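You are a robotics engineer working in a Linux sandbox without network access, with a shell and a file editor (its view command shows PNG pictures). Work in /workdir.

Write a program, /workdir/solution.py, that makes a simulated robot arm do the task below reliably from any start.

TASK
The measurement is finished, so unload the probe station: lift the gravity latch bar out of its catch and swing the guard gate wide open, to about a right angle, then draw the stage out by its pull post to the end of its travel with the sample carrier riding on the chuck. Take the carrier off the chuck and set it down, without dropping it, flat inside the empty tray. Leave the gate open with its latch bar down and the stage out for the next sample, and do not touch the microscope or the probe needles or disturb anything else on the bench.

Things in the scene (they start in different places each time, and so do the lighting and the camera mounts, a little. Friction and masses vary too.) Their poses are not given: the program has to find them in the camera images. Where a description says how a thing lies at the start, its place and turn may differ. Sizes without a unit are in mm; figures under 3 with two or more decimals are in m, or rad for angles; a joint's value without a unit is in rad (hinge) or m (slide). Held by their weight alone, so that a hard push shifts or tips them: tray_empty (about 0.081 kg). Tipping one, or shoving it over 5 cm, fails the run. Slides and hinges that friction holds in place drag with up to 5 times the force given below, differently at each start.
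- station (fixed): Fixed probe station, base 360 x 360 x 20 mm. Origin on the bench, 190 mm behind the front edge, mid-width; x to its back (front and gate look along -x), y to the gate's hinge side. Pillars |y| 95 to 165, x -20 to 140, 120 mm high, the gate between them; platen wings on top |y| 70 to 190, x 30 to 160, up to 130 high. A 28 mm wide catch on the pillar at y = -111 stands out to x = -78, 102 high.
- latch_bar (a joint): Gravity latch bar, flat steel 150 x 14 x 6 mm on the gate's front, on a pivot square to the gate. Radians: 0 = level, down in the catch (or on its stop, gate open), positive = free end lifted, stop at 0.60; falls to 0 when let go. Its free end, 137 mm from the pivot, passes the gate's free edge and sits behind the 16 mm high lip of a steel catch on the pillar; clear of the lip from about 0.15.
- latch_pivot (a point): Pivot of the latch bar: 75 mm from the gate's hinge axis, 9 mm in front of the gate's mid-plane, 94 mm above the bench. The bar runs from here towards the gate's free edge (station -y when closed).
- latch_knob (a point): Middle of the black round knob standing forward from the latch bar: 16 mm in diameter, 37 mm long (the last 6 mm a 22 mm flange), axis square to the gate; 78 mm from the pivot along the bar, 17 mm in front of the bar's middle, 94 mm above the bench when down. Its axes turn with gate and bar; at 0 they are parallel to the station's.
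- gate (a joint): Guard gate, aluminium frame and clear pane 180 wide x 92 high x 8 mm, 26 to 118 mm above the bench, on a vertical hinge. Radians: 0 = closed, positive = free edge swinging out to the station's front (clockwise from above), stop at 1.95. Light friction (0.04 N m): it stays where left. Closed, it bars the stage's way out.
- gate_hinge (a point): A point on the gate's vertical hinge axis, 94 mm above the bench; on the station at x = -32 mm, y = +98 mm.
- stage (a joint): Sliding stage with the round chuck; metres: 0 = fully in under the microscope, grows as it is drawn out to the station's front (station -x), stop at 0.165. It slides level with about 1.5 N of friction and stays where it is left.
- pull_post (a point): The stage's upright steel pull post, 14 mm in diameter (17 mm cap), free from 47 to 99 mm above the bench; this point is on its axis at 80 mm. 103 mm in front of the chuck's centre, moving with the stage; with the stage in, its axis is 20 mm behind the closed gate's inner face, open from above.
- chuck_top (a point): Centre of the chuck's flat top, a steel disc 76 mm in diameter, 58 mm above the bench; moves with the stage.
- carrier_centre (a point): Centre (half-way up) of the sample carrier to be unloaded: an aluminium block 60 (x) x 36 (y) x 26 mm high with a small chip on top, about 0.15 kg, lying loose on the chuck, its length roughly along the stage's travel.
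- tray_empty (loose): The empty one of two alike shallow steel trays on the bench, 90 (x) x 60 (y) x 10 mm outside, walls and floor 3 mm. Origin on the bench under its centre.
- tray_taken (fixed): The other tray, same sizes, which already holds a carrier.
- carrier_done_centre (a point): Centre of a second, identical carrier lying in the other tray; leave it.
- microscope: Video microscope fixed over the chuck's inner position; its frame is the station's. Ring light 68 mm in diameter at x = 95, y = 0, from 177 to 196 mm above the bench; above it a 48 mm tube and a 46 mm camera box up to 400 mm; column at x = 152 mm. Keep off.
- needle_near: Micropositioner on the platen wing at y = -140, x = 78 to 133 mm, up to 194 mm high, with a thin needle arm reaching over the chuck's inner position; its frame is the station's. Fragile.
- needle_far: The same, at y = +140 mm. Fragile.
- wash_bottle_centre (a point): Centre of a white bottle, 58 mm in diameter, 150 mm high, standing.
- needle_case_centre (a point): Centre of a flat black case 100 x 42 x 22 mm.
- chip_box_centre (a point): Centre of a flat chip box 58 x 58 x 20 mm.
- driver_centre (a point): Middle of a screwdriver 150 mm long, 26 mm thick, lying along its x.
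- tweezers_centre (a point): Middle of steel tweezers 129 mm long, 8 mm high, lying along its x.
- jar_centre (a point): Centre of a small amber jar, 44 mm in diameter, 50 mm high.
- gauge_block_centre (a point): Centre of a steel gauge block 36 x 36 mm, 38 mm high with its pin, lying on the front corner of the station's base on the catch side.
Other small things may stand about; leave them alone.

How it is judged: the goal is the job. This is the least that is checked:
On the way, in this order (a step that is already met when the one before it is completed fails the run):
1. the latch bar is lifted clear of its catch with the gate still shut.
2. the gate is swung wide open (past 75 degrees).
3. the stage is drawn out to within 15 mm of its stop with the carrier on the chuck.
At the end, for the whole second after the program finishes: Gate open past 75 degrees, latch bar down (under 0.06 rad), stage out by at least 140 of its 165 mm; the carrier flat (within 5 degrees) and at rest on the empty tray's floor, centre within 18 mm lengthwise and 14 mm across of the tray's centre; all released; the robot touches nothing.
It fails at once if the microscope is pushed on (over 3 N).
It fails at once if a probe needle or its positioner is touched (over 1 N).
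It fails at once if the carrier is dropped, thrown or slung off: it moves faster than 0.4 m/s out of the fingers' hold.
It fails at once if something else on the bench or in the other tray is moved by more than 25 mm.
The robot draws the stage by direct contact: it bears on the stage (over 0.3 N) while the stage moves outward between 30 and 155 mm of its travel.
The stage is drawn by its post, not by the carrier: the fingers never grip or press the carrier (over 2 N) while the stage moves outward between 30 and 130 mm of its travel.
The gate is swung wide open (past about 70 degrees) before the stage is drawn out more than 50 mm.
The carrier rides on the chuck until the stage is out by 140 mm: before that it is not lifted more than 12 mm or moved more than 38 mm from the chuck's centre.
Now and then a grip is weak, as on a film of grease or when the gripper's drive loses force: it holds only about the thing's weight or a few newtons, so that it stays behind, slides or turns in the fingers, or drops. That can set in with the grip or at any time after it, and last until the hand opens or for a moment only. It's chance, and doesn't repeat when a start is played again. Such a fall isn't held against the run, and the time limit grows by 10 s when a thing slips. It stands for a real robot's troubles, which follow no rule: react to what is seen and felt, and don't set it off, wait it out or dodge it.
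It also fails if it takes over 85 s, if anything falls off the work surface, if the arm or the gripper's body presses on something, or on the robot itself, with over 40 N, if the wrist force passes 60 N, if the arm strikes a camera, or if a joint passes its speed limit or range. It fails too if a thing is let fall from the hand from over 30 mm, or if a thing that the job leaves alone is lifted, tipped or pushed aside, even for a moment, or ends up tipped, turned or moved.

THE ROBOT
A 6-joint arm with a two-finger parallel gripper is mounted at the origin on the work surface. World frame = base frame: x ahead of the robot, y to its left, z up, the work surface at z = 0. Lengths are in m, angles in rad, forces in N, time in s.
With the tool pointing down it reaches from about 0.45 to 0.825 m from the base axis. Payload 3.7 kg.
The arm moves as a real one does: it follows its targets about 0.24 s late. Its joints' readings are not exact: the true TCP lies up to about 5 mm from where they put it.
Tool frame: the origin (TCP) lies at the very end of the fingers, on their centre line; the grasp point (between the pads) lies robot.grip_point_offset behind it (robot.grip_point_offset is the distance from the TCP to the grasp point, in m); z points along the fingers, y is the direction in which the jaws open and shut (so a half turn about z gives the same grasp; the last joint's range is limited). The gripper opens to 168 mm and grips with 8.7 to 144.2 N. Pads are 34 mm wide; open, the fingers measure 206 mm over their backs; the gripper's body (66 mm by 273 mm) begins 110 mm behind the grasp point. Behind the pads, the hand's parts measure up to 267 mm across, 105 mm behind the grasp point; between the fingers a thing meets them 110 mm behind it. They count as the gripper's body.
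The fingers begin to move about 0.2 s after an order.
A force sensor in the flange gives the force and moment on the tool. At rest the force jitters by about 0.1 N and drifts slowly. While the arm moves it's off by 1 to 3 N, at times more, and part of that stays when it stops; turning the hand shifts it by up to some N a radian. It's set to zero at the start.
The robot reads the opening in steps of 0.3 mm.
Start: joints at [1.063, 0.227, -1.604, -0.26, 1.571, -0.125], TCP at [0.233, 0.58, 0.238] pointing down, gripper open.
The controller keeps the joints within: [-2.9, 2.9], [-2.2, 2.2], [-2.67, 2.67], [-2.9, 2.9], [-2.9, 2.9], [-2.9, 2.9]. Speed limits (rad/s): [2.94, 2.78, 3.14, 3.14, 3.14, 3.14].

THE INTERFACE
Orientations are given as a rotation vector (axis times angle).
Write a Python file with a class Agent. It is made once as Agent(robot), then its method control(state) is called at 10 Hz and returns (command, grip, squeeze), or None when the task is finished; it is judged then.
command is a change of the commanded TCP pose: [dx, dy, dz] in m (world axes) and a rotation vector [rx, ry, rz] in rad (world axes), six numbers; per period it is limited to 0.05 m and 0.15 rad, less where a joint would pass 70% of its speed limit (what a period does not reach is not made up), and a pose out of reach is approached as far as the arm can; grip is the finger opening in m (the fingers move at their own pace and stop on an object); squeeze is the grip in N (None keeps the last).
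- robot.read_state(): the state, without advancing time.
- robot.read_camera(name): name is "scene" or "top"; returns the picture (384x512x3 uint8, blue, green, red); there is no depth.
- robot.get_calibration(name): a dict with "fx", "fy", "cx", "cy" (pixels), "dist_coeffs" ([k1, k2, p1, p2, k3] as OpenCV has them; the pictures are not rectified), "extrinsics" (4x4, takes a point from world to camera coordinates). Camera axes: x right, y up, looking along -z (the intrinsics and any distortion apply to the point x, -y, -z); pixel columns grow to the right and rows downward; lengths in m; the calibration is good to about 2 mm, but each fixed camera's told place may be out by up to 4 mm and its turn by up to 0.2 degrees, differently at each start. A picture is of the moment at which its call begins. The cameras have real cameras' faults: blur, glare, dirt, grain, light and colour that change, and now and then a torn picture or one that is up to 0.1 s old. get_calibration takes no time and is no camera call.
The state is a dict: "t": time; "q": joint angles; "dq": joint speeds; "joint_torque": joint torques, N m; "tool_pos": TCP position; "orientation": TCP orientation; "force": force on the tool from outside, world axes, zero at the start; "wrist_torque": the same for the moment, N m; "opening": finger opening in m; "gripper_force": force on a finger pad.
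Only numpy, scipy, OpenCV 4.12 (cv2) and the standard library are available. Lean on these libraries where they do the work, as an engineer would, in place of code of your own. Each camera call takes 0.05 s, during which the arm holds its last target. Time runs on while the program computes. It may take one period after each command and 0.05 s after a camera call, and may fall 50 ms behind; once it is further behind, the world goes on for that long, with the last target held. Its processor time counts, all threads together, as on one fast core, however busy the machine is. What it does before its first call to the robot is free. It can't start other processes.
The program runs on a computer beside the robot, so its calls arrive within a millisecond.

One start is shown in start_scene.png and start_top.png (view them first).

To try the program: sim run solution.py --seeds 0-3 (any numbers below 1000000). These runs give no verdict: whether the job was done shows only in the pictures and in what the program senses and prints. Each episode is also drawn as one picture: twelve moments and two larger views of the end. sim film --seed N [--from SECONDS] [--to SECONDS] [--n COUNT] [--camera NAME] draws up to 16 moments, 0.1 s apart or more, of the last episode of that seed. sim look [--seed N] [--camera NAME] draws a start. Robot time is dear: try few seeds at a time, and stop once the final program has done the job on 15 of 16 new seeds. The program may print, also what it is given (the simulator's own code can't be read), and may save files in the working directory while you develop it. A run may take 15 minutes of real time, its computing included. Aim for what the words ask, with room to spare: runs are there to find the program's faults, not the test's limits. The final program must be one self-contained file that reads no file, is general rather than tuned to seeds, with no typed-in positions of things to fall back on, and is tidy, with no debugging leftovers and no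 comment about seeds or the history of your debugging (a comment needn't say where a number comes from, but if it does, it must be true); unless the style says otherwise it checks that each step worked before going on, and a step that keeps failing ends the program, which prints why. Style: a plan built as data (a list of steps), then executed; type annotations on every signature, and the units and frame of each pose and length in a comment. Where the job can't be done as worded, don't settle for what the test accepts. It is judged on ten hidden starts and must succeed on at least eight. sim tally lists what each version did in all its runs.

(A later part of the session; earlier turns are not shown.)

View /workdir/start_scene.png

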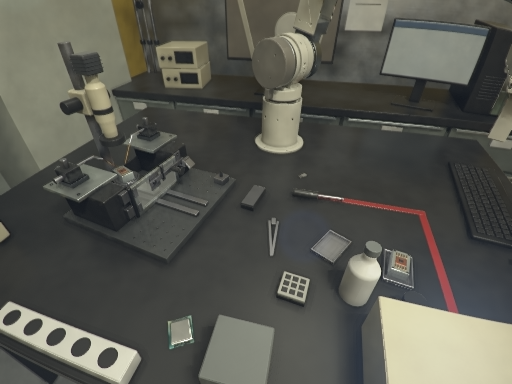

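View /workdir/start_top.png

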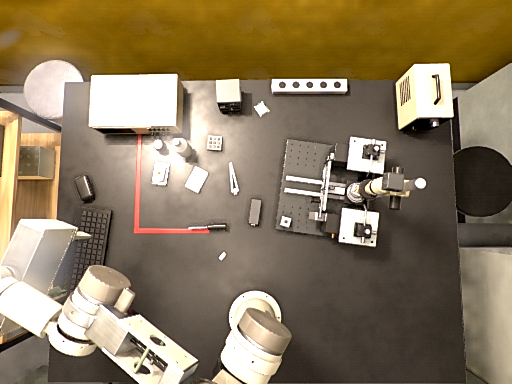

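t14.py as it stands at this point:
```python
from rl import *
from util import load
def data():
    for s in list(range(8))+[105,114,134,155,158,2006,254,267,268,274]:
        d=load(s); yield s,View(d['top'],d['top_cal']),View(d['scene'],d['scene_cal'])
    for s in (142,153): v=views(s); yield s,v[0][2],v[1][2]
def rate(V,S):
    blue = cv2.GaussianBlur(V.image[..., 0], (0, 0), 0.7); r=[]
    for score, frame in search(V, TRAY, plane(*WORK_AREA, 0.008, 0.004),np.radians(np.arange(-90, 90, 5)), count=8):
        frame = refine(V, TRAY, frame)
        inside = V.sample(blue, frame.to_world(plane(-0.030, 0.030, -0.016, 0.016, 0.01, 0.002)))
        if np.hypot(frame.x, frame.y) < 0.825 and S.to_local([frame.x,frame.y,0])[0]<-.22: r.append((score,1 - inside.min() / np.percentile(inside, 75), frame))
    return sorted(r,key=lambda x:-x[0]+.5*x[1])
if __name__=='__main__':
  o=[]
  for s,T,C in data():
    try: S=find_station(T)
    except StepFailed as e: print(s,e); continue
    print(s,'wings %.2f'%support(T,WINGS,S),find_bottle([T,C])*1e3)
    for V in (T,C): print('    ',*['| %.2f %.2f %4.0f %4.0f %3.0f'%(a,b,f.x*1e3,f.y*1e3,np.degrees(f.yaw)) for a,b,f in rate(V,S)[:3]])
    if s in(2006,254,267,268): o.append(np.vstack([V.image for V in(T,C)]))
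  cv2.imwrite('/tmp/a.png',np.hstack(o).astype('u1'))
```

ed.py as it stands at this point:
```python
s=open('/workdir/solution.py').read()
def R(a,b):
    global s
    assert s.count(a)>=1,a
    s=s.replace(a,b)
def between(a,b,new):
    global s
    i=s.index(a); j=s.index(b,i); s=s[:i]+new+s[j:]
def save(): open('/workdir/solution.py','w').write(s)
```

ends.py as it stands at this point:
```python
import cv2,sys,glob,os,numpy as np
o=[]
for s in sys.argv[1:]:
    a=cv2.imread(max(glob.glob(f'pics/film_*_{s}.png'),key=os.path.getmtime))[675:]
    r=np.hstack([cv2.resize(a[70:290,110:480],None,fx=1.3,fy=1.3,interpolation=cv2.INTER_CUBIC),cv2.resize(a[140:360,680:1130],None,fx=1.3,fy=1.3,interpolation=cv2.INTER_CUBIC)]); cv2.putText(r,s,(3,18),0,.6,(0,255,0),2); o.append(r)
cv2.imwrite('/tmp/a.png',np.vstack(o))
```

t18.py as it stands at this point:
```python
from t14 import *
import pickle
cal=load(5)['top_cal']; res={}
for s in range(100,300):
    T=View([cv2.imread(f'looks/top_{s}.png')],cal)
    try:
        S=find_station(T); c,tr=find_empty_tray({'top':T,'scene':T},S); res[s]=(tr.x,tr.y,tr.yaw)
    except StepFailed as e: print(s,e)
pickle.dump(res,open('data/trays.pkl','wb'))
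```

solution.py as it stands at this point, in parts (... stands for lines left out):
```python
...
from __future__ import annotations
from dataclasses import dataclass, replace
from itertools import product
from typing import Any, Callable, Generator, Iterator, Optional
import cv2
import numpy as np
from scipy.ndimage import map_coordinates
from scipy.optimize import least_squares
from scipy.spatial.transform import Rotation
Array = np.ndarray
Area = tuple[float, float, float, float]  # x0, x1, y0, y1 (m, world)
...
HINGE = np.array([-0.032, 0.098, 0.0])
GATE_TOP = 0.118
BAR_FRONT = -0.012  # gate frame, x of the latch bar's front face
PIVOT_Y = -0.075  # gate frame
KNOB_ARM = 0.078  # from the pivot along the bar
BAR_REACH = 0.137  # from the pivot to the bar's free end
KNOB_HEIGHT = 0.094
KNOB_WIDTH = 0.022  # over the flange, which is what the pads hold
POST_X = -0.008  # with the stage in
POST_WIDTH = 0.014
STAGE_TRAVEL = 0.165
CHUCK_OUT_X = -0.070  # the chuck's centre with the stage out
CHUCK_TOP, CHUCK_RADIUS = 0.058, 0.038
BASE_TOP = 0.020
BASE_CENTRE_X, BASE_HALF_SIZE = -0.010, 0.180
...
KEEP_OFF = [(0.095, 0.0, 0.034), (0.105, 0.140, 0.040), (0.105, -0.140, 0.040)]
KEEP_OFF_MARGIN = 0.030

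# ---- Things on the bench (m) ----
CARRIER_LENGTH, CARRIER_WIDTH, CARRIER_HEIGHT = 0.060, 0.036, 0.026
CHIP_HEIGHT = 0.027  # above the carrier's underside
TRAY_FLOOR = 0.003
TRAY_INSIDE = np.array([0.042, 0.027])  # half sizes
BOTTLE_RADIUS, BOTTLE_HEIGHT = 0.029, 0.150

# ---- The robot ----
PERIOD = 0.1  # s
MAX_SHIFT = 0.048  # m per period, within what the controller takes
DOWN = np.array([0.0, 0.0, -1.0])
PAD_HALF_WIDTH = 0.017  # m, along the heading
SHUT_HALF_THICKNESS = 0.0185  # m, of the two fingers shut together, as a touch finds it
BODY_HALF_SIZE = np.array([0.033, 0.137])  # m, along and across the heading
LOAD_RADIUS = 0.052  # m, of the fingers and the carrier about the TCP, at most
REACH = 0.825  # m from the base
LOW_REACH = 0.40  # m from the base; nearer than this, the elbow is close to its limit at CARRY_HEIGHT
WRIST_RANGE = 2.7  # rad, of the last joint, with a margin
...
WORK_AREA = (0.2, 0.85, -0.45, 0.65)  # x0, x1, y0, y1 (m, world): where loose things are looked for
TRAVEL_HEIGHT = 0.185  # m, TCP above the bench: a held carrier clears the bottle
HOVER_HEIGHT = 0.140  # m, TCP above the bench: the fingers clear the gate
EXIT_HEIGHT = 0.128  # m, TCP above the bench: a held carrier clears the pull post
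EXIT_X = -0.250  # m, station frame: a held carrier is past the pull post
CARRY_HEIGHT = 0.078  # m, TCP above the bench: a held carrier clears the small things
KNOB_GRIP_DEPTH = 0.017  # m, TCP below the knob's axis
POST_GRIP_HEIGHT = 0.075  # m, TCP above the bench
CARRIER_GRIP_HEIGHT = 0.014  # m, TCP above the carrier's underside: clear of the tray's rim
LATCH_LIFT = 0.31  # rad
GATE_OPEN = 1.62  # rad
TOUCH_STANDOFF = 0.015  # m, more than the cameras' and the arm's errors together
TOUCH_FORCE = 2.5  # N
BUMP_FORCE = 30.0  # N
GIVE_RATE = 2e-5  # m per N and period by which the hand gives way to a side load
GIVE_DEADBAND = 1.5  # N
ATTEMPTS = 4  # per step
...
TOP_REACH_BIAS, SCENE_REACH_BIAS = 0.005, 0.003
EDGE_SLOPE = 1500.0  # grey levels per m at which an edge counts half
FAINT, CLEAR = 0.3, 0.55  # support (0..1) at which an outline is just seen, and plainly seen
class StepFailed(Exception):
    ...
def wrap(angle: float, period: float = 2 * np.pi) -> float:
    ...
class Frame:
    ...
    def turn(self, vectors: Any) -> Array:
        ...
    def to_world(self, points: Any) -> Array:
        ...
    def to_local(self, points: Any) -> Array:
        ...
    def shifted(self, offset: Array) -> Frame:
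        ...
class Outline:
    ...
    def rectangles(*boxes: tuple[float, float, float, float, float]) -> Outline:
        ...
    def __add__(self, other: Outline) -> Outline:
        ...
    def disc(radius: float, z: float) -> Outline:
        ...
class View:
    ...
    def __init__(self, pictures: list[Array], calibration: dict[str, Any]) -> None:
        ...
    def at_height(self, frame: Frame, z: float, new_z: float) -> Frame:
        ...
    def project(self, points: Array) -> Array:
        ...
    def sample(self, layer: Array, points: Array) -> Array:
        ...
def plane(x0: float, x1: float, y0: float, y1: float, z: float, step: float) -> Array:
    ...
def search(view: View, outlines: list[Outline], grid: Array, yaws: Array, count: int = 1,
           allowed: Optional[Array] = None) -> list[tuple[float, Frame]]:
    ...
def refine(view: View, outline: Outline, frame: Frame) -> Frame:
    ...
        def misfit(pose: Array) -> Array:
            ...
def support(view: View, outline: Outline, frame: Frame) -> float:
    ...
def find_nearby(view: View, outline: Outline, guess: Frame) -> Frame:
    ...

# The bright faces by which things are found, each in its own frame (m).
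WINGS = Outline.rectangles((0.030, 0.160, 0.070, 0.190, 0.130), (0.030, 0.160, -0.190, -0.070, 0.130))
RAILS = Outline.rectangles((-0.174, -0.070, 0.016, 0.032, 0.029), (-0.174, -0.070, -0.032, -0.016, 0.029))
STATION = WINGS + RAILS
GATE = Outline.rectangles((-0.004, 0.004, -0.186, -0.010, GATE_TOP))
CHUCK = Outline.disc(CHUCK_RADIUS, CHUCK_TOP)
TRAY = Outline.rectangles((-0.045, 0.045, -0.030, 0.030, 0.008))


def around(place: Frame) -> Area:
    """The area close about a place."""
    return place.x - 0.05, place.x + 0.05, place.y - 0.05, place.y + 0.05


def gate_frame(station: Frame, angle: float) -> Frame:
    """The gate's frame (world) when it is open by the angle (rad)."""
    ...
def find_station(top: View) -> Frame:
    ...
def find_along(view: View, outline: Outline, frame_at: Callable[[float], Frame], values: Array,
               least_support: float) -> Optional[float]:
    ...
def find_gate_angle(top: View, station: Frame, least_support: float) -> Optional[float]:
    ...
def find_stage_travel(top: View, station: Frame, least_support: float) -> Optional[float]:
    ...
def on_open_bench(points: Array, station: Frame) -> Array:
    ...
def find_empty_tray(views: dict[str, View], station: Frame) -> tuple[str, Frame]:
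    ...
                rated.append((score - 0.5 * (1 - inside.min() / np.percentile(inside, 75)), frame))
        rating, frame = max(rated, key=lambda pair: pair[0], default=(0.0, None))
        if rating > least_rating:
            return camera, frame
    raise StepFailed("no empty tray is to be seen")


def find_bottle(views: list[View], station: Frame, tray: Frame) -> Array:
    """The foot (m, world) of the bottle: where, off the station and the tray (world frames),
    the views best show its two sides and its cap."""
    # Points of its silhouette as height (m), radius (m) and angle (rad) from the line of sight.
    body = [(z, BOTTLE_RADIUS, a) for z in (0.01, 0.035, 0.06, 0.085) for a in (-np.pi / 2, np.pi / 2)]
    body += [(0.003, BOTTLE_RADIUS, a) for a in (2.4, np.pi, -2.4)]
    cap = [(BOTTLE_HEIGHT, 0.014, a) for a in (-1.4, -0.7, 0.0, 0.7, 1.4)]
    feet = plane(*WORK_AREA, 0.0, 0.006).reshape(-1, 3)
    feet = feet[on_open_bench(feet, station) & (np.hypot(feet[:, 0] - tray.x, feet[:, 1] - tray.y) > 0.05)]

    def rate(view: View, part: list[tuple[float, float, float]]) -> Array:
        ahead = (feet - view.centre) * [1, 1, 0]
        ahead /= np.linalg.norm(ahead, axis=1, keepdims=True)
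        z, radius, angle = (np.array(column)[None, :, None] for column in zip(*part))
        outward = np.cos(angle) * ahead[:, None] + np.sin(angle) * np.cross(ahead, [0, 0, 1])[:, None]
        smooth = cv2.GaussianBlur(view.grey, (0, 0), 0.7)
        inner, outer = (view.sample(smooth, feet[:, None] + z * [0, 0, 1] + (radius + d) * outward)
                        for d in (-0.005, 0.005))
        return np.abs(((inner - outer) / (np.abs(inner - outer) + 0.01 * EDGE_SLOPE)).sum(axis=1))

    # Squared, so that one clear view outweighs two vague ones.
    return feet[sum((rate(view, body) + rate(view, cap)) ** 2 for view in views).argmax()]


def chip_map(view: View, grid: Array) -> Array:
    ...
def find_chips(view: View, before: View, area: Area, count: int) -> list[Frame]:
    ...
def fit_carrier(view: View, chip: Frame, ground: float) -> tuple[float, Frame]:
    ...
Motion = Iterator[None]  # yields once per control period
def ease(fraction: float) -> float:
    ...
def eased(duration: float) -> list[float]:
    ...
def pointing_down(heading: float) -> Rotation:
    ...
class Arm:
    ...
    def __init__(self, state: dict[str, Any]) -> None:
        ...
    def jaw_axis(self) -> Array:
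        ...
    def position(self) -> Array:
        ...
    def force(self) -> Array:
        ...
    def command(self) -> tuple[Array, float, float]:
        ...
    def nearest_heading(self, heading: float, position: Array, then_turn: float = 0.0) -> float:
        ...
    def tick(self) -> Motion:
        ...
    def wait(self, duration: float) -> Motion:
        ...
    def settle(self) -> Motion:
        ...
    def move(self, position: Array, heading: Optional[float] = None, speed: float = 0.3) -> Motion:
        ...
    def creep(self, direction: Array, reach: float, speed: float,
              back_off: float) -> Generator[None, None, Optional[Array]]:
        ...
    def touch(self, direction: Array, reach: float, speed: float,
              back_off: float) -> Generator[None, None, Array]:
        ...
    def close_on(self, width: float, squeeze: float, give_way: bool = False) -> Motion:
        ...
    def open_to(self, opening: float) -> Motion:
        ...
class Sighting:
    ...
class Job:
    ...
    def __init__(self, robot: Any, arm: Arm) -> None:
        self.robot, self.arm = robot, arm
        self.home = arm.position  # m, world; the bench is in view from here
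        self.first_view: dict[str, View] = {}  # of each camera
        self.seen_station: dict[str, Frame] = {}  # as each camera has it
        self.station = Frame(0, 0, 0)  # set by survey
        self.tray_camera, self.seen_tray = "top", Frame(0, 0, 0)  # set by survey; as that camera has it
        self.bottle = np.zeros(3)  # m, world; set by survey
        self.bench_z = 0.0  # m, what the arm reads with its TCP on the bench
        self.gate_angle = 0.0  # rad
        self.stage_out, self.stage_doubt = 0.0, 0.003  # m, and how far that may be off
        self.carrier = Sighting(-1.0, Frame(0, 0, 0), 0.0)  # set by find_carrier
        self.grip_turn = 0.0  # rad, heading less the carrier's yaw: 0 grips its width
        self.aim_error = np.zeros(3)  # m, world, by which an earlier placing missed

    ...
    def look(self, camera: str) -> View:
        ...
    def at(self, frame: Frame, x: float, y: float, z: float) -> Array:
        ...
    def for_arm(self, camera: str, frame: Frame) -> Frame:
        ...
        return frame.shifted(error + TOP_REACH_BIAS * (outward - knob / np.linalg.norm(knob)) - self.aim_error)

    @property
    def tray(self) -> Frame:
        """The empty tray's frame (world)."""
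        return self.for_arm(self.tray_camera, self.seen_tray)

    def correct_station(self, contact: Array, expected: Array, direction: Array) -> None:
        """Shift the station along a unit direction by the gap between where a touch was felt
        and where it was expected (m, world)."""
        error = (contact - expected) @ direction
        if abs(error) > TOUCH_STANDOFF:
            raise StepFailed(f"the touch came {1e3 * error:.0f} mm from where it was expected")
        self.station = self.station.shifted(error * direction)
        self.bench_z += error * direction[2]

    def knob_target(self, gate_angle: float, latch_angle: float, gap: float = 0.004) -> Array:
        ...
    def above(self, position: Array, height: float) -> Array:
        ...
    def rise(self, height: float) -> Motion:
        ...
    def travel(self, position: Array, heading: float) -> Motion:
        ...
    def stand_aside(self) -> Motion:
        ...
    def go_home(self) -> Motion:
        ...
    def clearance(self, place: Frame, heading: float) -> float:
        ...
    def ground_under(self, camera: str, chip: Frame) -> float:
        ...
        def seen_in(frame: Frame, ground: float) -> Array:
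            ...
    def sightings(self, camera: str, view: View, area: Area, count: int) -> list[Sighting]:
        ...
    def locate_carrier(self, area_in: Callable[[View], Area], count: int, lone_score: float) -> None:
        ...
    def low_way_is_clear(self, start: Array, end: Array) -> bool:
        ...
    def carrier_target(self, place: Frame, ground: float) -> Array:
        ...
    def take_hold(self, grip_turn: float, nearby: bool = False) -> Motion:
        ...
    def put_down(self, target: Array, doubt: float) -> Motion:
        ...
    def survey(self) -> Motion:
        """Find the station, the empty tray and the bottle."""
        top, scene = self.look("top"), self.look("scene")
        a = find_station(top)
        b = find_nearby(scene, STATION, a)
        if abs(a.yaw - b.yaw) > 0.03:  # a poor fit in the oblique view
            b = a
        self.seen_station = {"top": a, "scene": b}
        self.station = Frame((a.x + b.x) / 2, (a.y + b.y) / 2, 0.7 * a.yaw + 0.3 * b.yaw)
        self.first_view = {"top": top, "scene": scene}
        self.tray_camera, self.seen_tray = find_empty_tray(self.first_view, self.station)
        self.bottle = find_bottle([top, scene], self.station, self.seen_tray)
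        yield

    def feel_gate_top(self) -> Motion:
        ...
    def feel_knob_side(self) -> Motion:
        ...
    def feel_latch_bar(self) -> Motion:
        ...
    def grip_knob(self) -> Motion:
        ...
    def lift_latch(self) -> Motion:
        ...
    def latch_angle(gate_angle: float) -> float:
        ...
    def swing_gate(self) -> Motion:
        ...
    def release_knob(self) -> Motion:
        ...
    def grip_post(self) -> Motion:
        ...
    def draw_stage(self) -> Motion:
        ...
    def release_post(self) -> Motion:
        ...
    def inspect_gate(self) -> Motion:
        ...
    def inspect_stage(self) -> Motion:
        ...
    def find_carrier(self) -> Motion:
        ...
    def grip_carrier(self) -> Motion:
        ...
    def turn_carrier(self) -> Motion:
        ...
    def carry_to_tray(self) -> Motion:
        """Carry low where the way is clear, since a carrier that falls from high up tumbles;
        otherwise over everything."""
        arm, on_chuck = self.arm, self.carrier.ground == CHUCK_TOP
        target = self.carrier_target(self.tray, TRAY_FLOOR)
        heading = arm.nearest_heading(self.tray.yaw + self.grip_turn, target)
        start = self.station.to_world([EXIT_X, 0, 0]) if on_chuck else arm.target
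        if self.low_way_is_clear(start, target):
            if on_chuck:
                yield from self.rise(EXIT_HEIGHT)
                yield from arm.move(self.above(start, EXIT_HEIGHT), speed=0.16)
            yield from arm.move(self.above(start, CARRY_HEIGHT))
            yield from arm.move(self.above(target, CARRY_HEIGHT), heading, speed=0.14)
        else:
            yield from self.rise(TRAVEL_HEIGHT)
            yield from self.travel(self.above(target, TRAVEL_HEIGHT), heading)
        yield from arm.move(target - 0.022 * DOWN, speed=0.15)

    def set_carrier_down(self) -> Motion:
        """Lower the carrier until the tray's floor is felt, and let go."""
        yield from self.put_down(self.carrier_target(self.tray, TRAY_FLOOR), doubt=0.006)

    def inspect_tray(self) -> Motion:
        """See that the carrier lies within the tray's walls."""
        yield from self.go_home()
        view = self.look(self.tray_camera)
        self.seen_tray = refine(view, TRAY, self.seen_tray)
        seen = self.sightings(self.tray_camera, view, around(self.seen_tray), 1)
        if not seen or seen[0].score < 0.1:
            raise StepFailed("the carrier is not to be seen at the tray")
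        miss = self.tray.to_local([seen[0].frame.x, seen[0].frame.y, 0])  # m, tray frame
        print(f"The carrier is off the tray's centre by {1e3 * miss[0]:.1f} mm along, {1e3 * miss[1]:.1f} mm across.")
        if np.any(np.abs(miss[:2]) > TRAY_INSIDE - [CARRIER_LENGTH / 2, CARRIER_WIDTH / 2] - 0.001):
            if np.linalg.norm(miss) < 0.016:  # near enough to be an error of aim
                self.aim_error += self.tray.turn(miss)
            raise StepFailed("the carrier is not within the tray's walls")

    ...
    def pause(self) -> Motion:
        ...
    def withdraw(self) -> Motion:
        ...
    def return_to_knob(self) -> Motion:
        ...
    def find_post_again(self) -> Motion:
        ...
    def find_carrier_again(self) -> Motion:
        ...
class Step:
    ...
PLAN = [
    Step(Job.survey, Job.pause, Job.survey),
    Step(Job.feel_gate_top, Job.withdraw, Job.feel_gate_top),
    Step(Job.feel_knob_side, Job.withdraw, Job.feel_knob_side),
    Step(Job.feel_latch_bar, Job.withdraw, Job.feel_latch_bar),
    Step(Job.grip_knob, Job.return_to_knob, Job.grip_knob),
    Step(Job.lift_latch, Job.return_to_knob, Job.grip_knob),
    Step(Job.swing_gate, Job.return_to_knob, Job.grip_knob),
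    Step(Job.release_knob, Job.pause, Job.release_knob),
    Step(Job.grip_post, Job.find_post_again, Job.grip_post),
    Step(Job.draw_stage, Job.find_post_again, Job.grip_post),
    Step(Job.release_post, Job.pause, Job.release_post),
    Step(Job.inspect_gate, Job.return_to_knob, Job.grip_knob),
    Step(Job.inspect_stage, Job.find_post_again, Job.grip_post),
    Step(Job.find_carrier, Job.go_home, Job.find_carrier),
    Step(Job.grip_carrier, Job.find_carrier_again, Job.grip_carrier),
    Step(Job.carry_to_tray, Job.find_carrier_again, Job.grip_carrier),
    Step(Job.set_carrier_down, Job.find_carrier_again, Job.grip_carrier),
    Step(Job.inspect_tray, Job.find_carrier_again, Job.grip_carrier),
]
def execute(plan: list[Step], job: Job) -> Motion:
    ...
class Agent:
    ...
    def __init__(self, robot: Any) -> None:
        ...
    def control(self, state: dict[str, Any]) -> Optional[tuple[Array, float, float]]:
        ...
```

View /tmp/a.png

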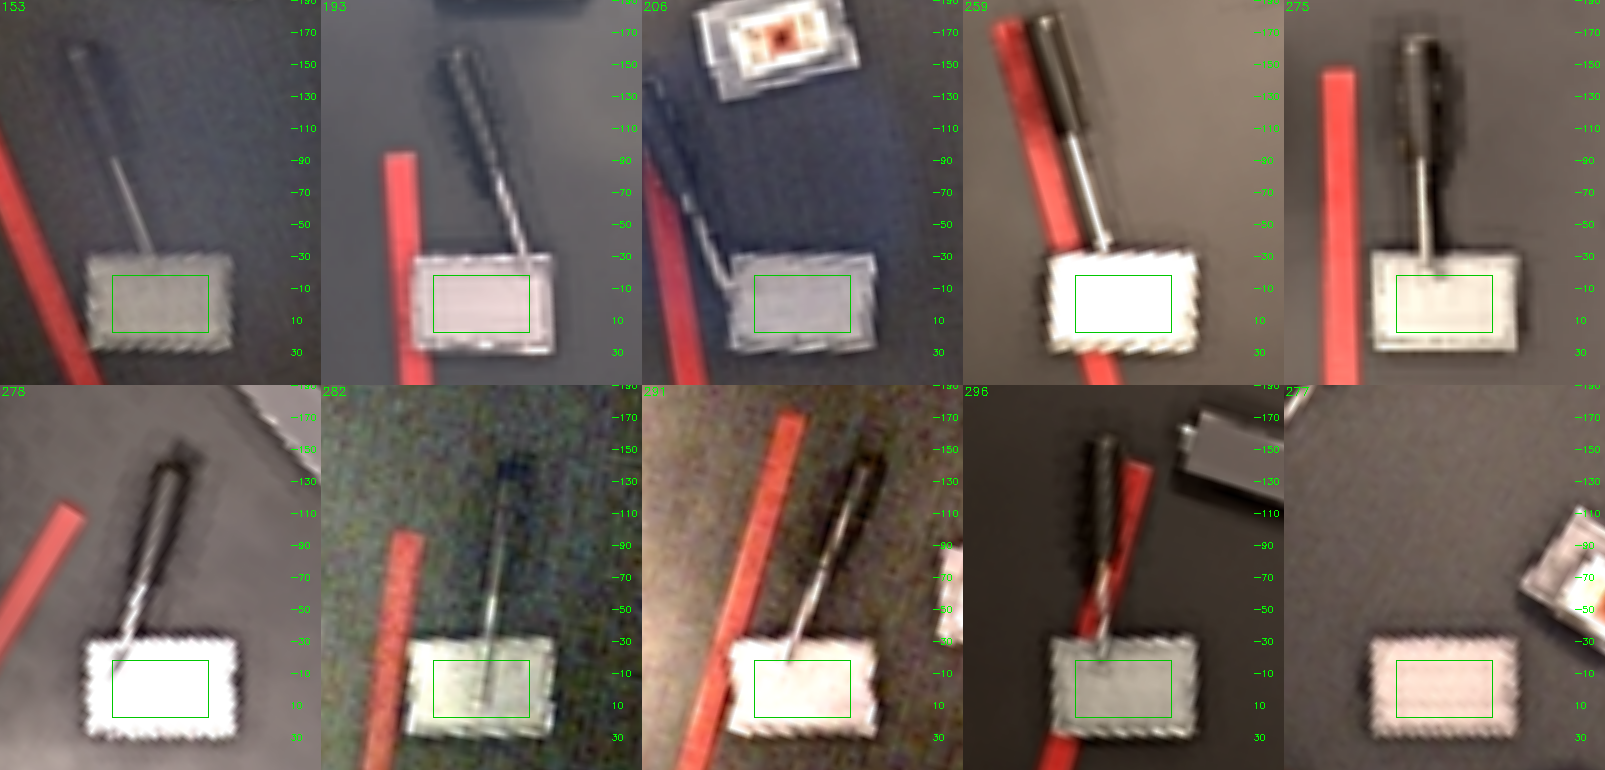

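```bash
cd /workdir && cat > t20.py <<'EOF'
from t14 import *
import time
cal=load(5)['top_cal']; res=pickle.load(open('data/trays.pkl','rb'))
ROD_HEIGHT=.013
def line_contrast(view, tray, starts, ways, lengths):
    across = np.cross(ways, [0, 0, 1])[:, None]
    line = starts[:, None] + ways[:, None] * lengths[:, None]
    blue = cv2.GaussianBlur(view.image[..., 0], (0, 0), 0.5)
    left, middle, right = (view.sample(blue, tray.to_world(line + side * across)) for side in (-0.006, 0.0, 0.006))
    return left,middle,right
def rod(view,tray):
    n=np.repeat(TRAY.normals,25,0); st=np.repeat(TRAY.points,25,0)*[1,1,0]+[0,0,ROD_HEIGHT]
    a=np.tile(np.radians(np.arange(-60,61,5)),len(TRAY.points))[:,None]
    w=np.cos(a)*n+np.sin(a)*np.cross(n,[0,0,1])
    l,m,r=line_contrast(view,tray,st,w,np.arange(.006,.031,.002))
    sc=np.percentile(m/(np.maximum(l,r)+10),25,axis=1); i=sc.argmax()
    # inside
    offs=np.arange(-.010,.0101,.002)
    s2=st[i]+offs[:,None]*np.cross(w[i],[0,0,1])
    l,m,r=line_contrast(view,tray,s2,np.tile(-w[i],(len(offs),1)),np.arange(.022,.033,.002))
    return sc[i],st[i],w[i],np.median(1-m/np.minimum(l,r),axis=1).max()
out=[]
for s,f in res.items():
    T=View([cv2.imread(f'looks/top_{s}.png')],cal); out.append((s,)+rod(T,Frame(*f)))
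for s,T,C in data():
    S=find_station(T); v={'top':T,'scene':C}; c,tr=find_empty_tray(v,S); out.append((f'g{s}{c}',)+rod(v[c],tr))
v=views(282); out.append(('g282',)+rod(v[0][2],Frame(*res[282])))
for s,sc,p,w,d in sorted(out,key=lambda x:-x[1])[:24]: print(s,'%.2f'%sc,p*1e3,w,'%.3f'%d)
EOF
python3 t20.py
```

```text
g7top 2.61 [ 30.5 -30.   13. ] [-0.5 -0.9  0. ] 0.130
275 2.26 [-13.1 -30.   13. ] [ 0. -1.  0.] 0.019
291 2.13 [ -7.3 -30.   13. ] [ 0.4 -0.9  0. ] 0.022
278 2.00 [-21.8 -30.   13. ] [ 0.3 -1.   0. ] 0.020
259 1.89 [-10.2 -30.   13. ] [-0.3 -1.   0. ] 0.000
g282 1.88 [ -1.5 -30.   13. ] [ 0.2 -1.   0. ] 0.255
296 1.87 [-13.1 -30.   13. ] [ 0. -1.  0.] 0.024
220 1.83 [45.  21.4 13. ] [ 0.9 -0.3  0. ] 0.452
282 1.71 [  4.4 -30.   13. ] [ 0.1 -1.   0. ] 0.238
g6top 1.67 [-45.  -12.9  13. ] [-0.6 -0.8  0. ] 0.015
193 1.66 [ 27.6 -30.   13. ] [-0.3 -0.9  0. ] 0.009
206 1.41 [-45. -10.  13.] [-0.5 -0.9  0. ] -0.015
153 1.21 [ -4.4 -30.   13. ] [-0.4 -0.9  0. ] 0.002
g153top 1.20 [ -7.3 -30.   13. ] [-0.3 -1.   0. ] 0.008
217 1.16 [45.  27.1 13. ] [ 0.9 -0.4  0. ] 0.427
212 1.16 [45. 10. 13.] [ 0.9 -0.3  0. ] -0.000
273 1.10 [16. 30. 13.] [0.1 1.  0. ] 0.001
263 1.09 [-45.   21.4  13. ] [-1.  -0.3  0. ] 0.112
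221 1.07 [-16.  30.  13.] [0.1 1.  0. ] 0.000
246 1.03 [13.1 30.  13. ] [-0.3  0.9 -0. ] -0.006
155 1.03 [16. 30. 13.] [-0.3  1.  -0. ] 0.003
g134top 1.02 [-39.2 -30.   13. ] [ 0.5 -0.9  0. ] 0.210
148 1.01 [ 45.  -21.4  13. ] [ 0.9 -0.5  0. ] 0.012
149 1.00 [-18.9  30.   13. ] [-0.5  0.9 -0. ] 0.017
```

```bash
cd /workdir && cp solution.py old.py && cat > /tmp/e.py <<'EOF'
from ed import *
R("BOTTLE_RADIUS, BOTTLE_HEIGHT = 0.029, 0.150\n","""TRAY_PLAY = TRAY_INSIDE - [CARRIER_LENGTH / 2, CARRIER_WIDTH / 2]  # how far off centre the carrier fits
BOTTLE_RADIUS, BOTTLE_HEIGHT = 0.029, 0.150
SHAFT_HEIGHT = 0.013  # of the screwdriver's axis, which is above the tray's rim
""")
R("TRAY_INSIDE - [CARRIER_LENGTH / 2, CARRIER_WIDTH / 2] - 0.001","TRAY_PLAY - 0.001")
R("def find_bottle(",'''def find_free_spot(view: View, tray: Frame) -> Array:
    """Where (m, tray frame) to put the carrier: in the middle of the tray (world frame, as this
    view has it), or further over if the screwdriver's shaft reaches in across the rim."""
    blue = cv2.GaussianBlur(view.image[..., 0], (0, 0), 0.5)  # red tape is dark in it

    def line_and_sides(starts: Array, ways: Array, lengths: Array) -> list[Array]:
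        """Levels on lines from starts (m, tray frame) along unit ways, and on their two sides."""
        points = starts[:, None] + ways[:, None] * lengths[:, None]
        across = np.cross(ways, [0, 0, 1])[:, None]
        return [view.sample(blue, tray.to_world(points + side * across)) for side in (0.0, -0.006, 0.006)]

    # Outside the tray the shaft is a bright line.
    rim, slant = (a.ravel() for a in np.meshgrid(np.arange(len(TRAY.points)), np.radians(np.arange(-60, 61, 5))))
    starts, normals = TRAY.points[rim] * [1, 1, 0] + [0, 0, SHAFT_HEIGHT], TRAY.normals[rim]
    ways = np.cos(slant)[:, None] * normals + np.sin(slant)[:, None] * np.cross(normals, [0, 0, 1])
    line, *sides = line_and_sides(starts, ways, np.arange(0.006, 0.031, 0.002))
    brightness = np.percentile(line / (np.maximum(*sides) + 10), 25, axis=1)
    best = brightness.argmax()
    start, inward = starts[best], -ways[best]
    if brightness[best] < 1.35 or np.any(np.abs(start + 0.020 * inward)[:2] > TRAY_INSIDE - 0.004):
        return np.zeros(3)
    # Over the tray's floor it is a dark line, or throws one close beside it.
    beside = start + np.outer(np.linspace(-0.006, 0.006, 7), np.cross(inward, [0, 0, 1]))
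    line, *sides = line_and_sides(beside, np.tile(inward, (len(beside), 1)), np.arange(0.022, 0.033, 0.002))
    if np.median(line / (np.minimum(*sides) + 1), axis=1).min() < 0.88:
        raise StepFailed("the screwdriver lies across the empty tray, and the carrier would push it aside")
    return -0.5 * normals[best] * np.r_[TRAY_PLAY, 0]


def find_bottle(''')
R('''        self.bottle = np.zeros(3)''','''        self.free_spot = np.zeros(3)  # m, tray frame; set by survey
        self.bottle = np.zeros(3)''')
R('''    def correct_station(''','''    @property
    def tray_target(self) -> Array:
        """The TCP target (m, world) that holds the carrier on the tray's floor."""
        return self.carrier_target(self.tray.shifted(self.tray.turn(self.free_spot)), TRAY_FLOOR)

    def correct_station(''')
R('''        target = self.carrier_target(self.tray, TRAY_FLOOR)\n''','''        target = self.tray_target\n''')
R("self.put_down(self.carrier_target(self.tray, TRAY_FLOOR), doubt","self.put_down(self.tray_target, doubt")
R("self.aim_error += self.tray.turn(miss)","self.aim_error += self.tray.turn(miss - self.free_spot)")
R('''"""Find the station, the empty tray and the bottle."""''','''"""Find the station, the empty tray, the place for the carrier in it, and the bottle."""''')
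R('''        self.bottle = find_bottle(''','''        self.free_spot = find_free_spot(self.first_view[self.tray_camera], self.seen_tray)
        self.bottle = find_bottle(''')
save()
EOF
PYTHONPATH=. python3 /tmp/e.py && awk 'length>120' solution.py; cat > t21.py <<'EOF'
from t14 import *
cal=load(5)['top_cal']; res=pickle.load(open('data/trays.pkl','rb'))
def t(s,V,f):
    try:
        p=find_free_spot(V,f)
        if p.any(): print(s,p*1e3)
    except StepFailed as e: print(s,e)
for s,f in res.items(): t(s,View([cv2.imread(f'looks/top_{s}.png')],cal),Frame(*f))
for s,T,C in data():
    S=find_station(T); v={'top':T,'scene':C}; c,tr=find_empty_tray(v,S); t(f'g{s}{c}',v[c],tr)
EOF
python3 t21.py
```

```text
193 [-0.   4.5 -0. ]
206 [ 6. -0. -0.]
259 [-0.   4.5 -0. ]
275 [-0.   4.5 -0. ]
278 [-0.   4.5 -0. ]
282 the screwdriver lies across the empty tray, and the carrier would push it aside
291 [-0.   4.5 -0. ]
296 [-0.   4.5 -0. ]
g6top [ 6. -0. -0.]
```

```bash
cd /workdir && sim run solution.py --seeds 282; sim run solution.py --seeds 291; sim run solution.py --seeds 278; sim tally | tail -2; python3 ends.py 291 278
```

View /tmp/a.png

```text
seed 282: ran (8.14 s, 3.34 s of it while the program computed)
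  peaks (forces smoothed over 0.04 s; joint_speed as a share of its limit): {'wrist_N': 0.17, 'joint_speed': 0.0}
  printed:
    0.0 s: survey failed: the screwdriver lies across the empty tray, and the carrier would push it aside
    1.8 s: survey failed: the screwdriver lies across the empty tray, and the carrier would push it aside
    3.7 s: survey failed: the screwdriver lies across the empty tray, and the carrier would push it aside
    5.5 s: survey failed: the screwdriver lies across the empty tray, and the carrier would push it aside
    Giving up: survey failed 4 times.
seed 282 drawn, picture: /workdir/pics/film_60_282.png
1 run
seed 291: ran (54.48 s, 0.92 s of it while the program computed)
  peaks (forces smoothed over 0.04 s; joint_speed as a share of its limit): {'wrist_N': 17.24, 'joint_speed': 0.39}
  printed:
    The carrier is off the tray's centre by -0.2 mm along, 6.0 mm across.
    Done: gate open, stage out, carrier in the tray.
seed 291 drawn, picture: /workdir/pics/film_61_291.png
1 run
seed 278: ran (52.02 s, 0.97 s of it while the program computed)
  peaks (forces smoothed over 0.04 s; joint_speed as a share of its limit): {'wrist_N': 24.58, 'joint_speed': 0.5}
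  printed:
    The carrier is off the tray's centre by 2.4 mm along, 6.4 mm across.
    Done: gate open, stage out, carrier in the tray.
seed 278 drawn, picture: /workdir/pics/film_62_278.png
1 run
version 17, dev.py: 3 runs, on seeds 239,268,282; peak wrist force 24 N, highest fall 0 mm, largest shift of a thing to be left alone 84 mm
version 18, solution.py as it stands: 3 runs, on seeds 278,282,291; peak wrist force 25 N, highest fall 2 mm, largest shift of a thing to be left alone 61 mm
```

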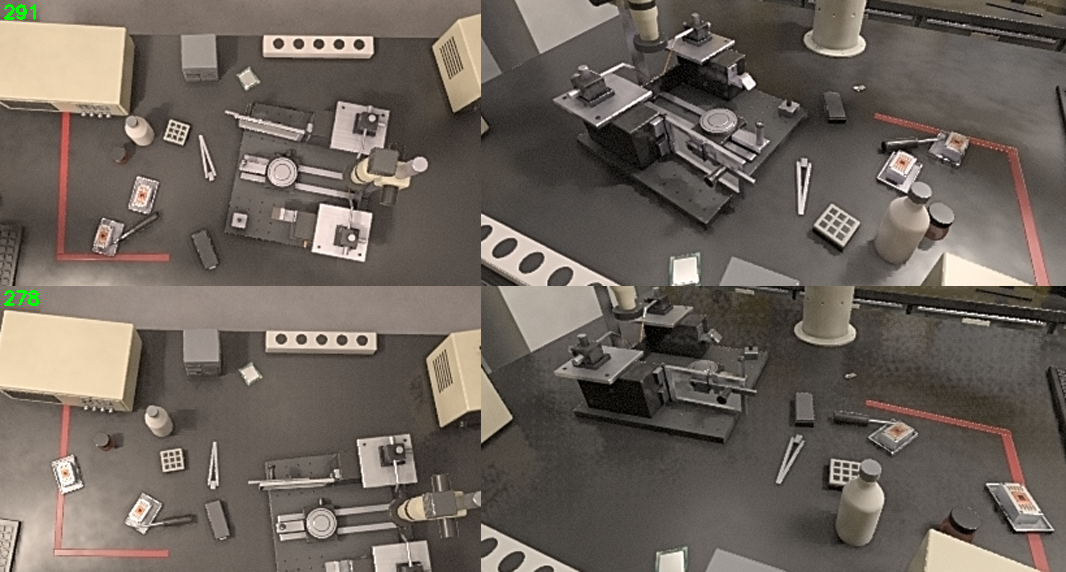

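```bash
cd /workdir && sim film --seed 291 --from 47 --to 53 --n 12 --camera scene; sim film --seed 291 --from 0 --to 54 --n 4 --camera top; sim film --seed 278 --from 0 --to 52 --n 4 --camera top
```

```text
picture: /workdir/pics/part_2_291.png
picture: /workdir/pics/part_3_291.png
picture: /workdir/pics/part_4_278.png
```

View /workdir/pics/part_2_291.png

View /workdir/pics/part_3_291.png

View /workdir/pics/part_4_278.png

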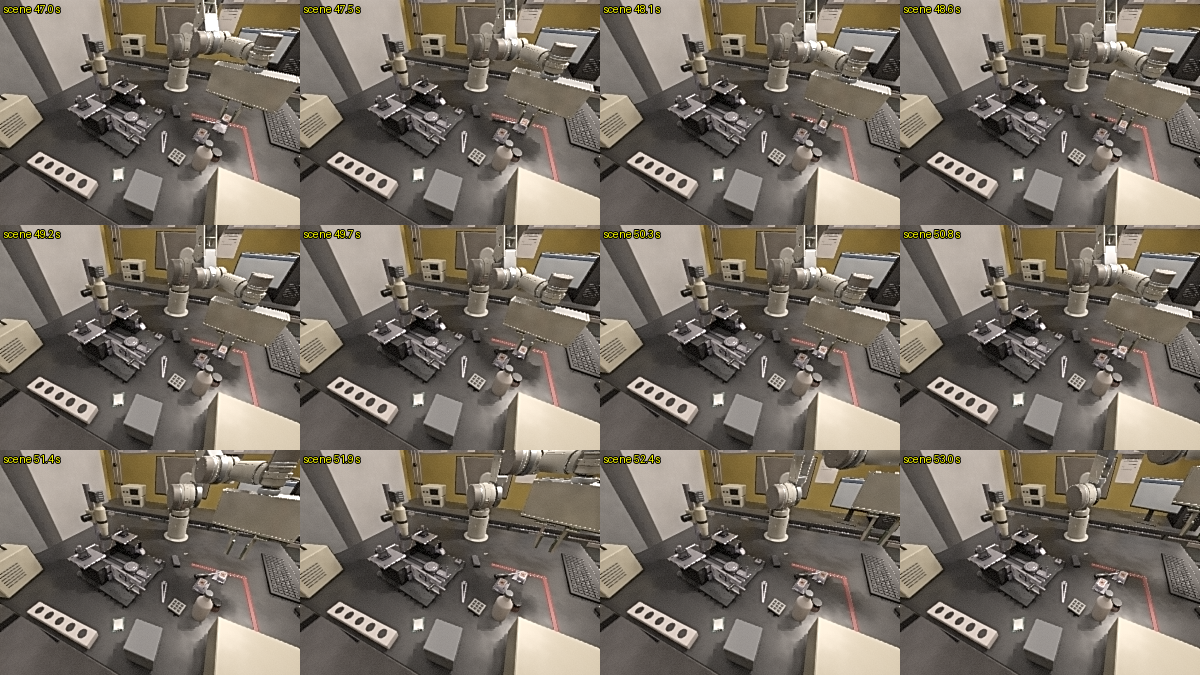

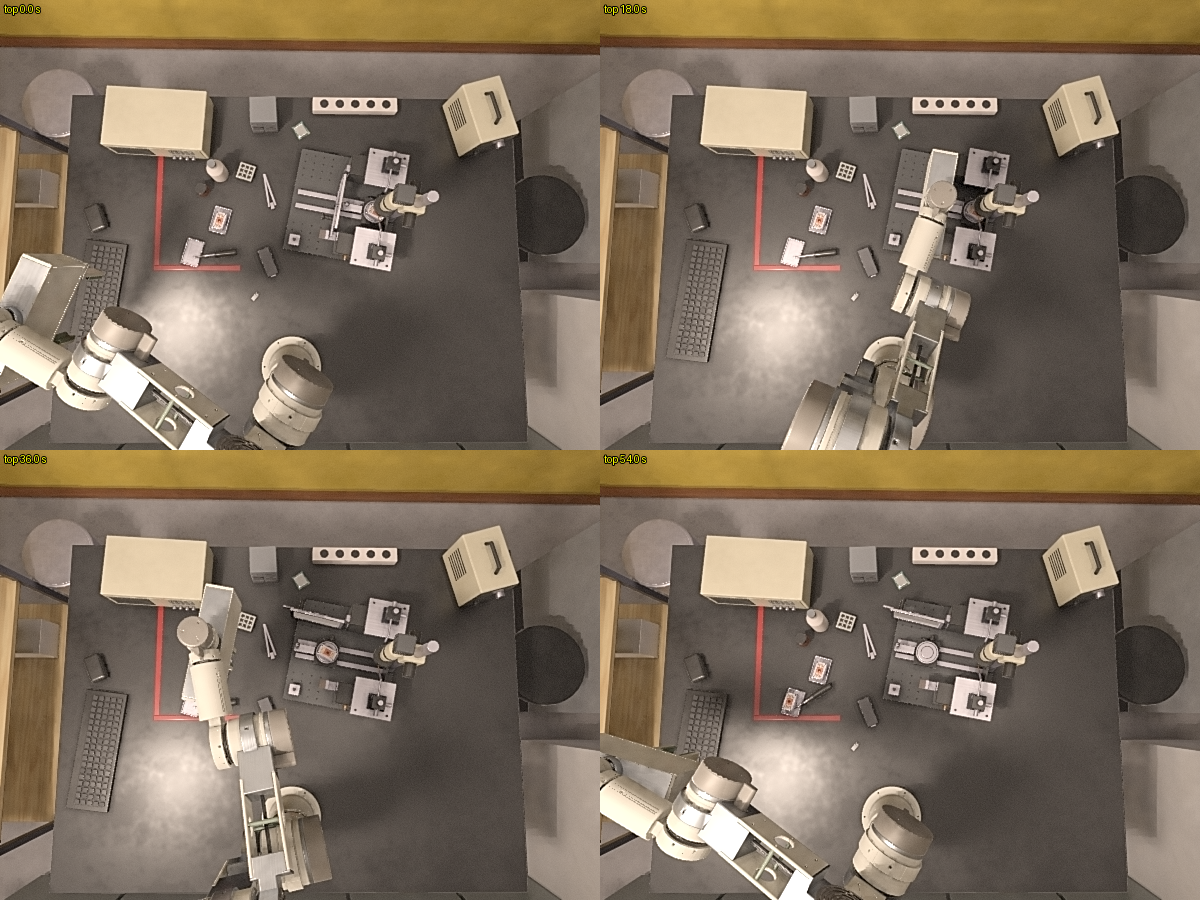

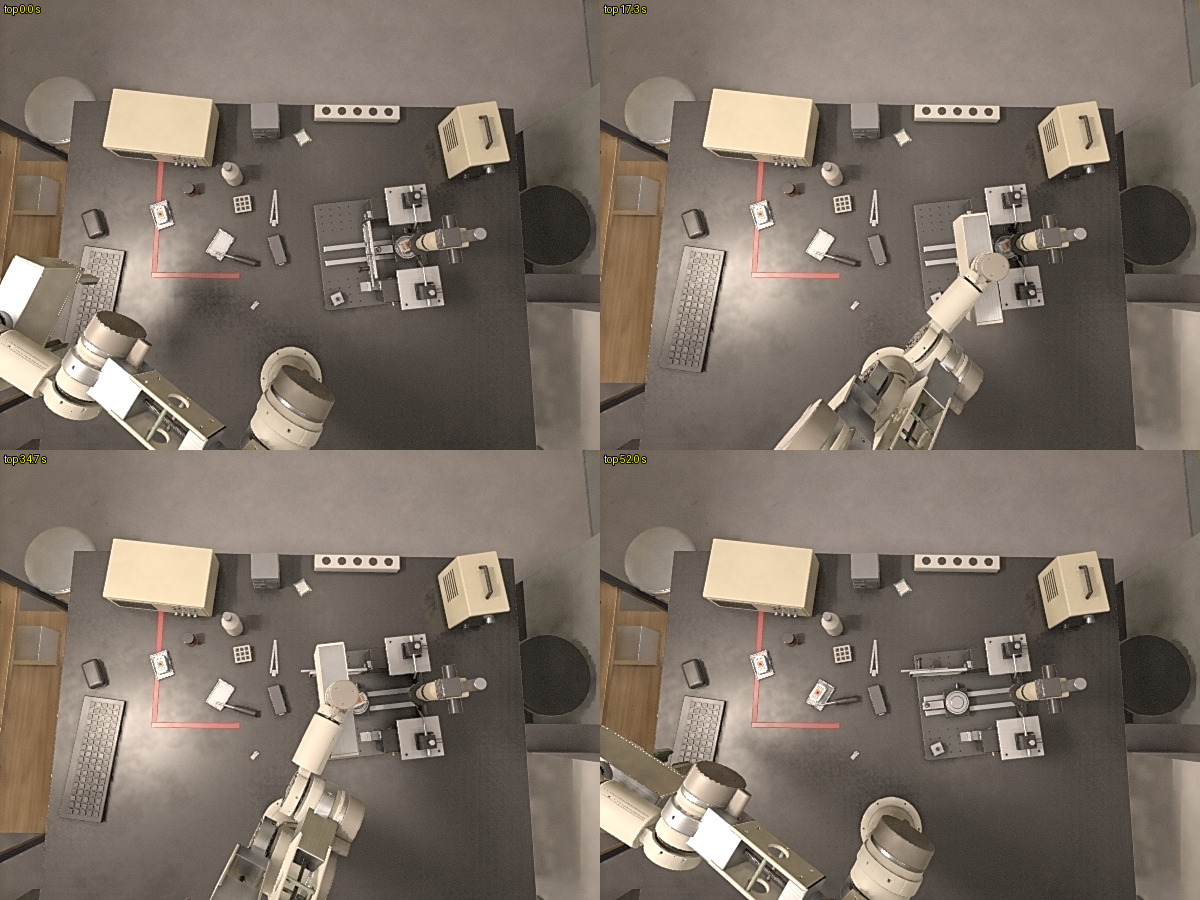

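```bash
cd /workdir && cat > /tmp/e.py <<'EOF'
from ed import *
R("SHAFT_HEIGHT = 0.013  # of the screwdriver's axis, which is above the tray's rim\n",
  "SHAFT_LENGTH, SHAFT_RADIUS, SHAFT_HEIGHT = 0.070, 0.003, 0.013  # the screwdriver's; it clears the tray's rim\n")
R("TRAY = Outline.rectangles((-0.045, 0.045, -0.030, 0.030, 0.008))\n","""TRAY = Outline.rectangles((-0.045, 0.045, -0.030, 0.030, 0.008))
# The screwdriver's handle is dark, so it is found where the support is least. Origin at the tip.
HANDLE = Outline.rectangles((SHAFT_LENGTH, 0.150, -0.012, 0.012, SHAFT_HEIGHT))
""")
between("def find_free_spot(","def find_bottle(",'''def find_shaft(view: View, tray: Frame) -> Optional[Array]:
    """Points (n, 3; m, tray frame) along the screwdriver's shaft, or None unless it comes up to
    the tray (world frame, as this view has it)."""
    # Outside the rim the shaft is a thin line that is bright in blue, as the red tape is not.
    rim, slant = (a.ravel() for a in np.meshgrid(np.arange(len(TRAY.points)), np.radians(np.arange(-60, 61, 3))))
    starts, normals = TRAY.points[rim] * [1, 1, 0] + [0, 0, SHAFT_HEIGHT], TRAY.normals[rim]
    ways = np.cos(slant)[:, None] * normals + np.sin(slant)[:, None] * np.cross(normals, [0, 0, 1])
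    lines = starts[:, None] + ways[:, None] * np.arange(0.006, 0.031, 0.002)[:, None]
    blue = cv2.GaussianBlur(view.image[..., 0], (0, 0), 0.5)
    line, left, right = (view.sample(blue, tray.to_world(lines + side * np.cross(ways, [0, 0, 1])[:, None]))
                         for side in (0.0, -0.006, 0.006))
    brightness = np.percentile(line / (np.maximum(left, right) + 10), 25, axis=1)
    best = brightness.argmax()
    if brightness[best] < 1.35:
        return None
    # Its tip does not show against the tray, but the handle tells where it is.
    x, y, _ = tray.to_world(starts[best])
    yaws = tray.yaw + np.arctan2(ways[best, 1], ways[best, 0]) + np.radians(np.arange(-12, 13, 2))
    tips = [Frame(x - depth * np.cos(yaw), y - depth * np.sin(yaw), yaw)
            for yaw, depth in product(yaws, np.arange(-0.010, 0.050, 0.002))]
    tip = min(tips, key=lambda frame: support(view, HANDLE, frame))
    if support(view, HANDLE, tip) > -FAINT:
        return None
    return tray.to_local(tip.to_world(np.linspace([0, 0, 0], [SHAFT_LENGTH, 0, 0], 36)))


def choose_spot(shaft: Optional[Array]) -> Array:
    """Where (m, tray frame) to put the carrier: as near the middle as the screwdriver's shaft
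    (points in m, tray frame) allows."""
    if shaft is None:
        return np.zeros(3)
    x, y = TRAY_PLAY - 0.004  # the rest of the play is for the error of aim
    spots = plane(-x, x, -y, y, 0.0, 0.001).reshape(-1, 3)
    beyond = np.abs(shaft[:, :2] - spots[:, None, :2]) - [CARRIER_LENGTH / 2, CARRIER_WIDTH / 2]
    room = np.linalg.norm(np.maximum(beyond, 0), axis=2).min(axis=1) - SHAFT_RADIUS
    if room.max() < 0:
        raise StepFailed("the screwdriver lies over the empty tray, and the carrier would push it aside")
    return spots[(np.minimum(room, 0.008) - 0.1 * np.linalg.norm(spots, axis=1)).argmax()]


''')
R("find_free_spot(self.first_view[self.tray_camera], self.seen_tray)","choose_spot(find_shaft(self.first_view[self.tray_camera], self.seen_tray))")
save()
EOF
PYTHONPATH=. python3 /tmp/e.py && awk 'length>120' solution.py; cat > t21.py <<'EOF'
from t14 import *
import solution
solution.FAINT=0.0
cal=load(5)['top_cal']; res=pickle.load(open('data/trays.pkl','rb'))
o=[]
def t(s,V,f):
    p=find_shaft(V,f)
    if p is None: return
    w=f.to_world(p); d=w[-1]-w[0]; tip=Frame(w[0,0],w[0,1],np.arctan2(d[1],d[0]))
    try: r=choose_spot(p)*1e3
    except StepFailed as e: r='refuse'
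    print(s,p[0]*1e3,'%.2f'%support(V,HANDLE,tip),r)
    im=V.sample(V.image,f.to_world(plane(-.16,.16,-.19,.05,.013,.001))).astype('u1').copy()
    for q in np.vstack([p[::5],f.to_local(tip.to_world(HANDLE.points))]): cv2.circle(im,(int(q[0]*1e3+160.5),int(q[1]*1e3+190.5)),0,(0,255,0))
    cv2.putText(im,str(s),(1,10),0,.4,(0,255,0),1); o.append(im)
for s,f in res.items(): t(s,View([cv2.imread(f'looks/top_{s}.png')],cal),Frame(*f))
for s,T,C in data():
    S=find_station(T); v={'top':T,'scene':C}; c,tr=find_empty_tray(v,S); t(f'g{s}{c}',v[c],tr)
while len(o)%4: o.append(o[0]*0)
cv2.imwrite('/tmp/a.png',np.vstack([np.hstack(o[i:i+4]) for i in range(0,len(o),4)]))
EOF
python3 t21.py
```

View /tmp/a.png

```text
193 [ 33.7 -13.1   0. ] -0.57 [-8.  5.  0.]
206 [-24.   33.1   0. ] -0.40 [ 8. -5.  0.]
220 [33.2 23.5  0. ] -0.34 [-3. -4.  0.]
259 [-12.7 -39.7   0. ] -0.77 [-0. -0.  0.]
275 [-15.3 -14.2   0. ] -0.51 refuse
278 [-30.1   0.9   0. ] -0.79 [8. 5. 0.]
282 [-1.6  7.5  0. ] -0.47 refuse
291 [-13.  -17.2   0. ] -0.69 [-0.  5.  0.]
296 [-13.1  -2.    0. ] -0.63 refuse
g6top [-43.  -12.3   0. ] -0.51 [-0. -0.  0.]
g7top [48.5 -8.6  0. ] -0.66 [-3.  1.  0.]
```

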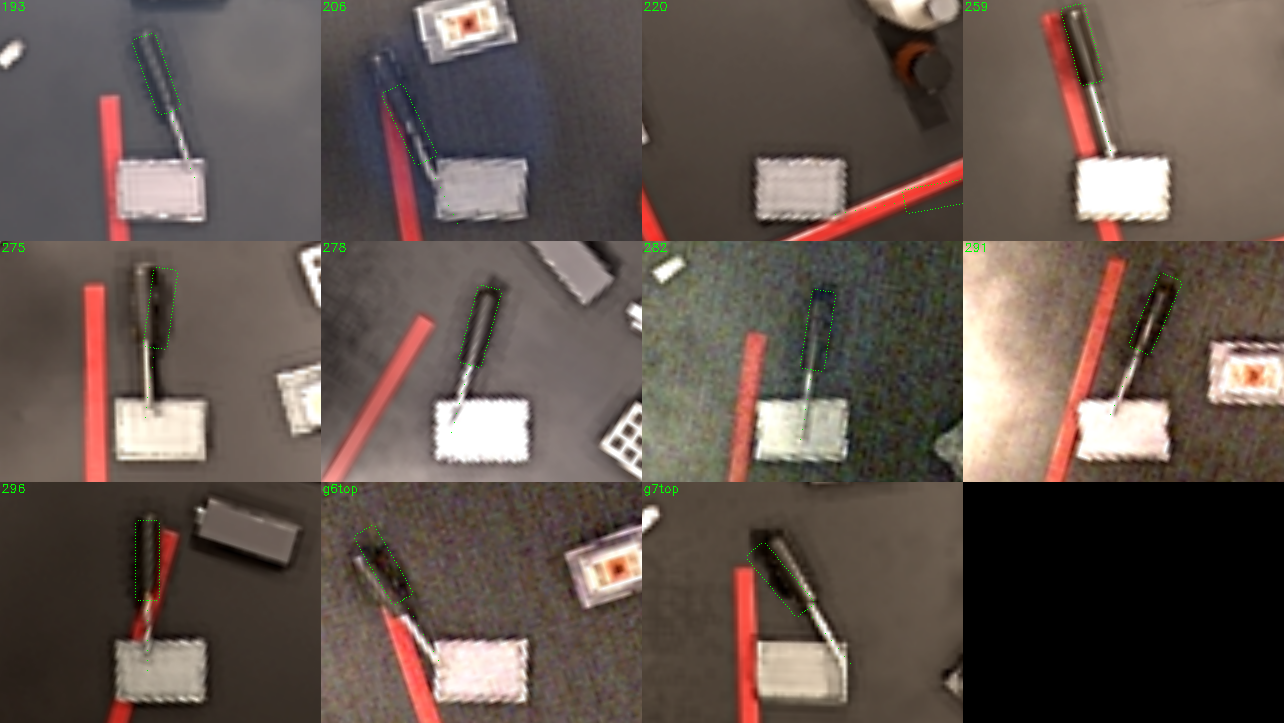

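```bash
cd /workdir && cat > /tmp/e.py <<'EOF'
from ed import *
R("np.radians(np.arange(-12, 13, 2))","np.radians(np.arange(-4, 5, 2))")
R("if support(view, HANDLE, tip) > -FAINT:","if support(view, HANDLE, tip) > -0.4:")
R("    return tray.to_local(tip.to_world(np.linspace([0, 0, 0], [SHAFT_LENGTH, 0, 0], 36)))",
  "    doubt = 0.005  # m; a shadow makes the handle seem further off\n    return tray.to_local(tip.to_world(np.linspace([-doubt, 0, 0], [SHAFT_LENGTH, 0, 0], 36)))")
R("np.minimum(room, 0.008)","np.minimum(room, 0.006)")
save()
EOF
PYTHONPATH=. python3 /tmp/e.py; python3 t21.py
```

```text
193 [35.4 -8.4  0. ] -0.52 [-7.  2.  0.]
206 [-21.8  37.6   0. ] -0.42 [ 7. -4.  0.]
259 [-11.5 -34.8   0. ] -0.66 [-0. -0.  0.]
278 [-31.4   5.7   0. ] -0.66 [8. 5. 0.]
291 [-15.  -12.6   0. ] -0.67 refuse
296 [-13.1   3.    0. ] -0.48 refuse
```

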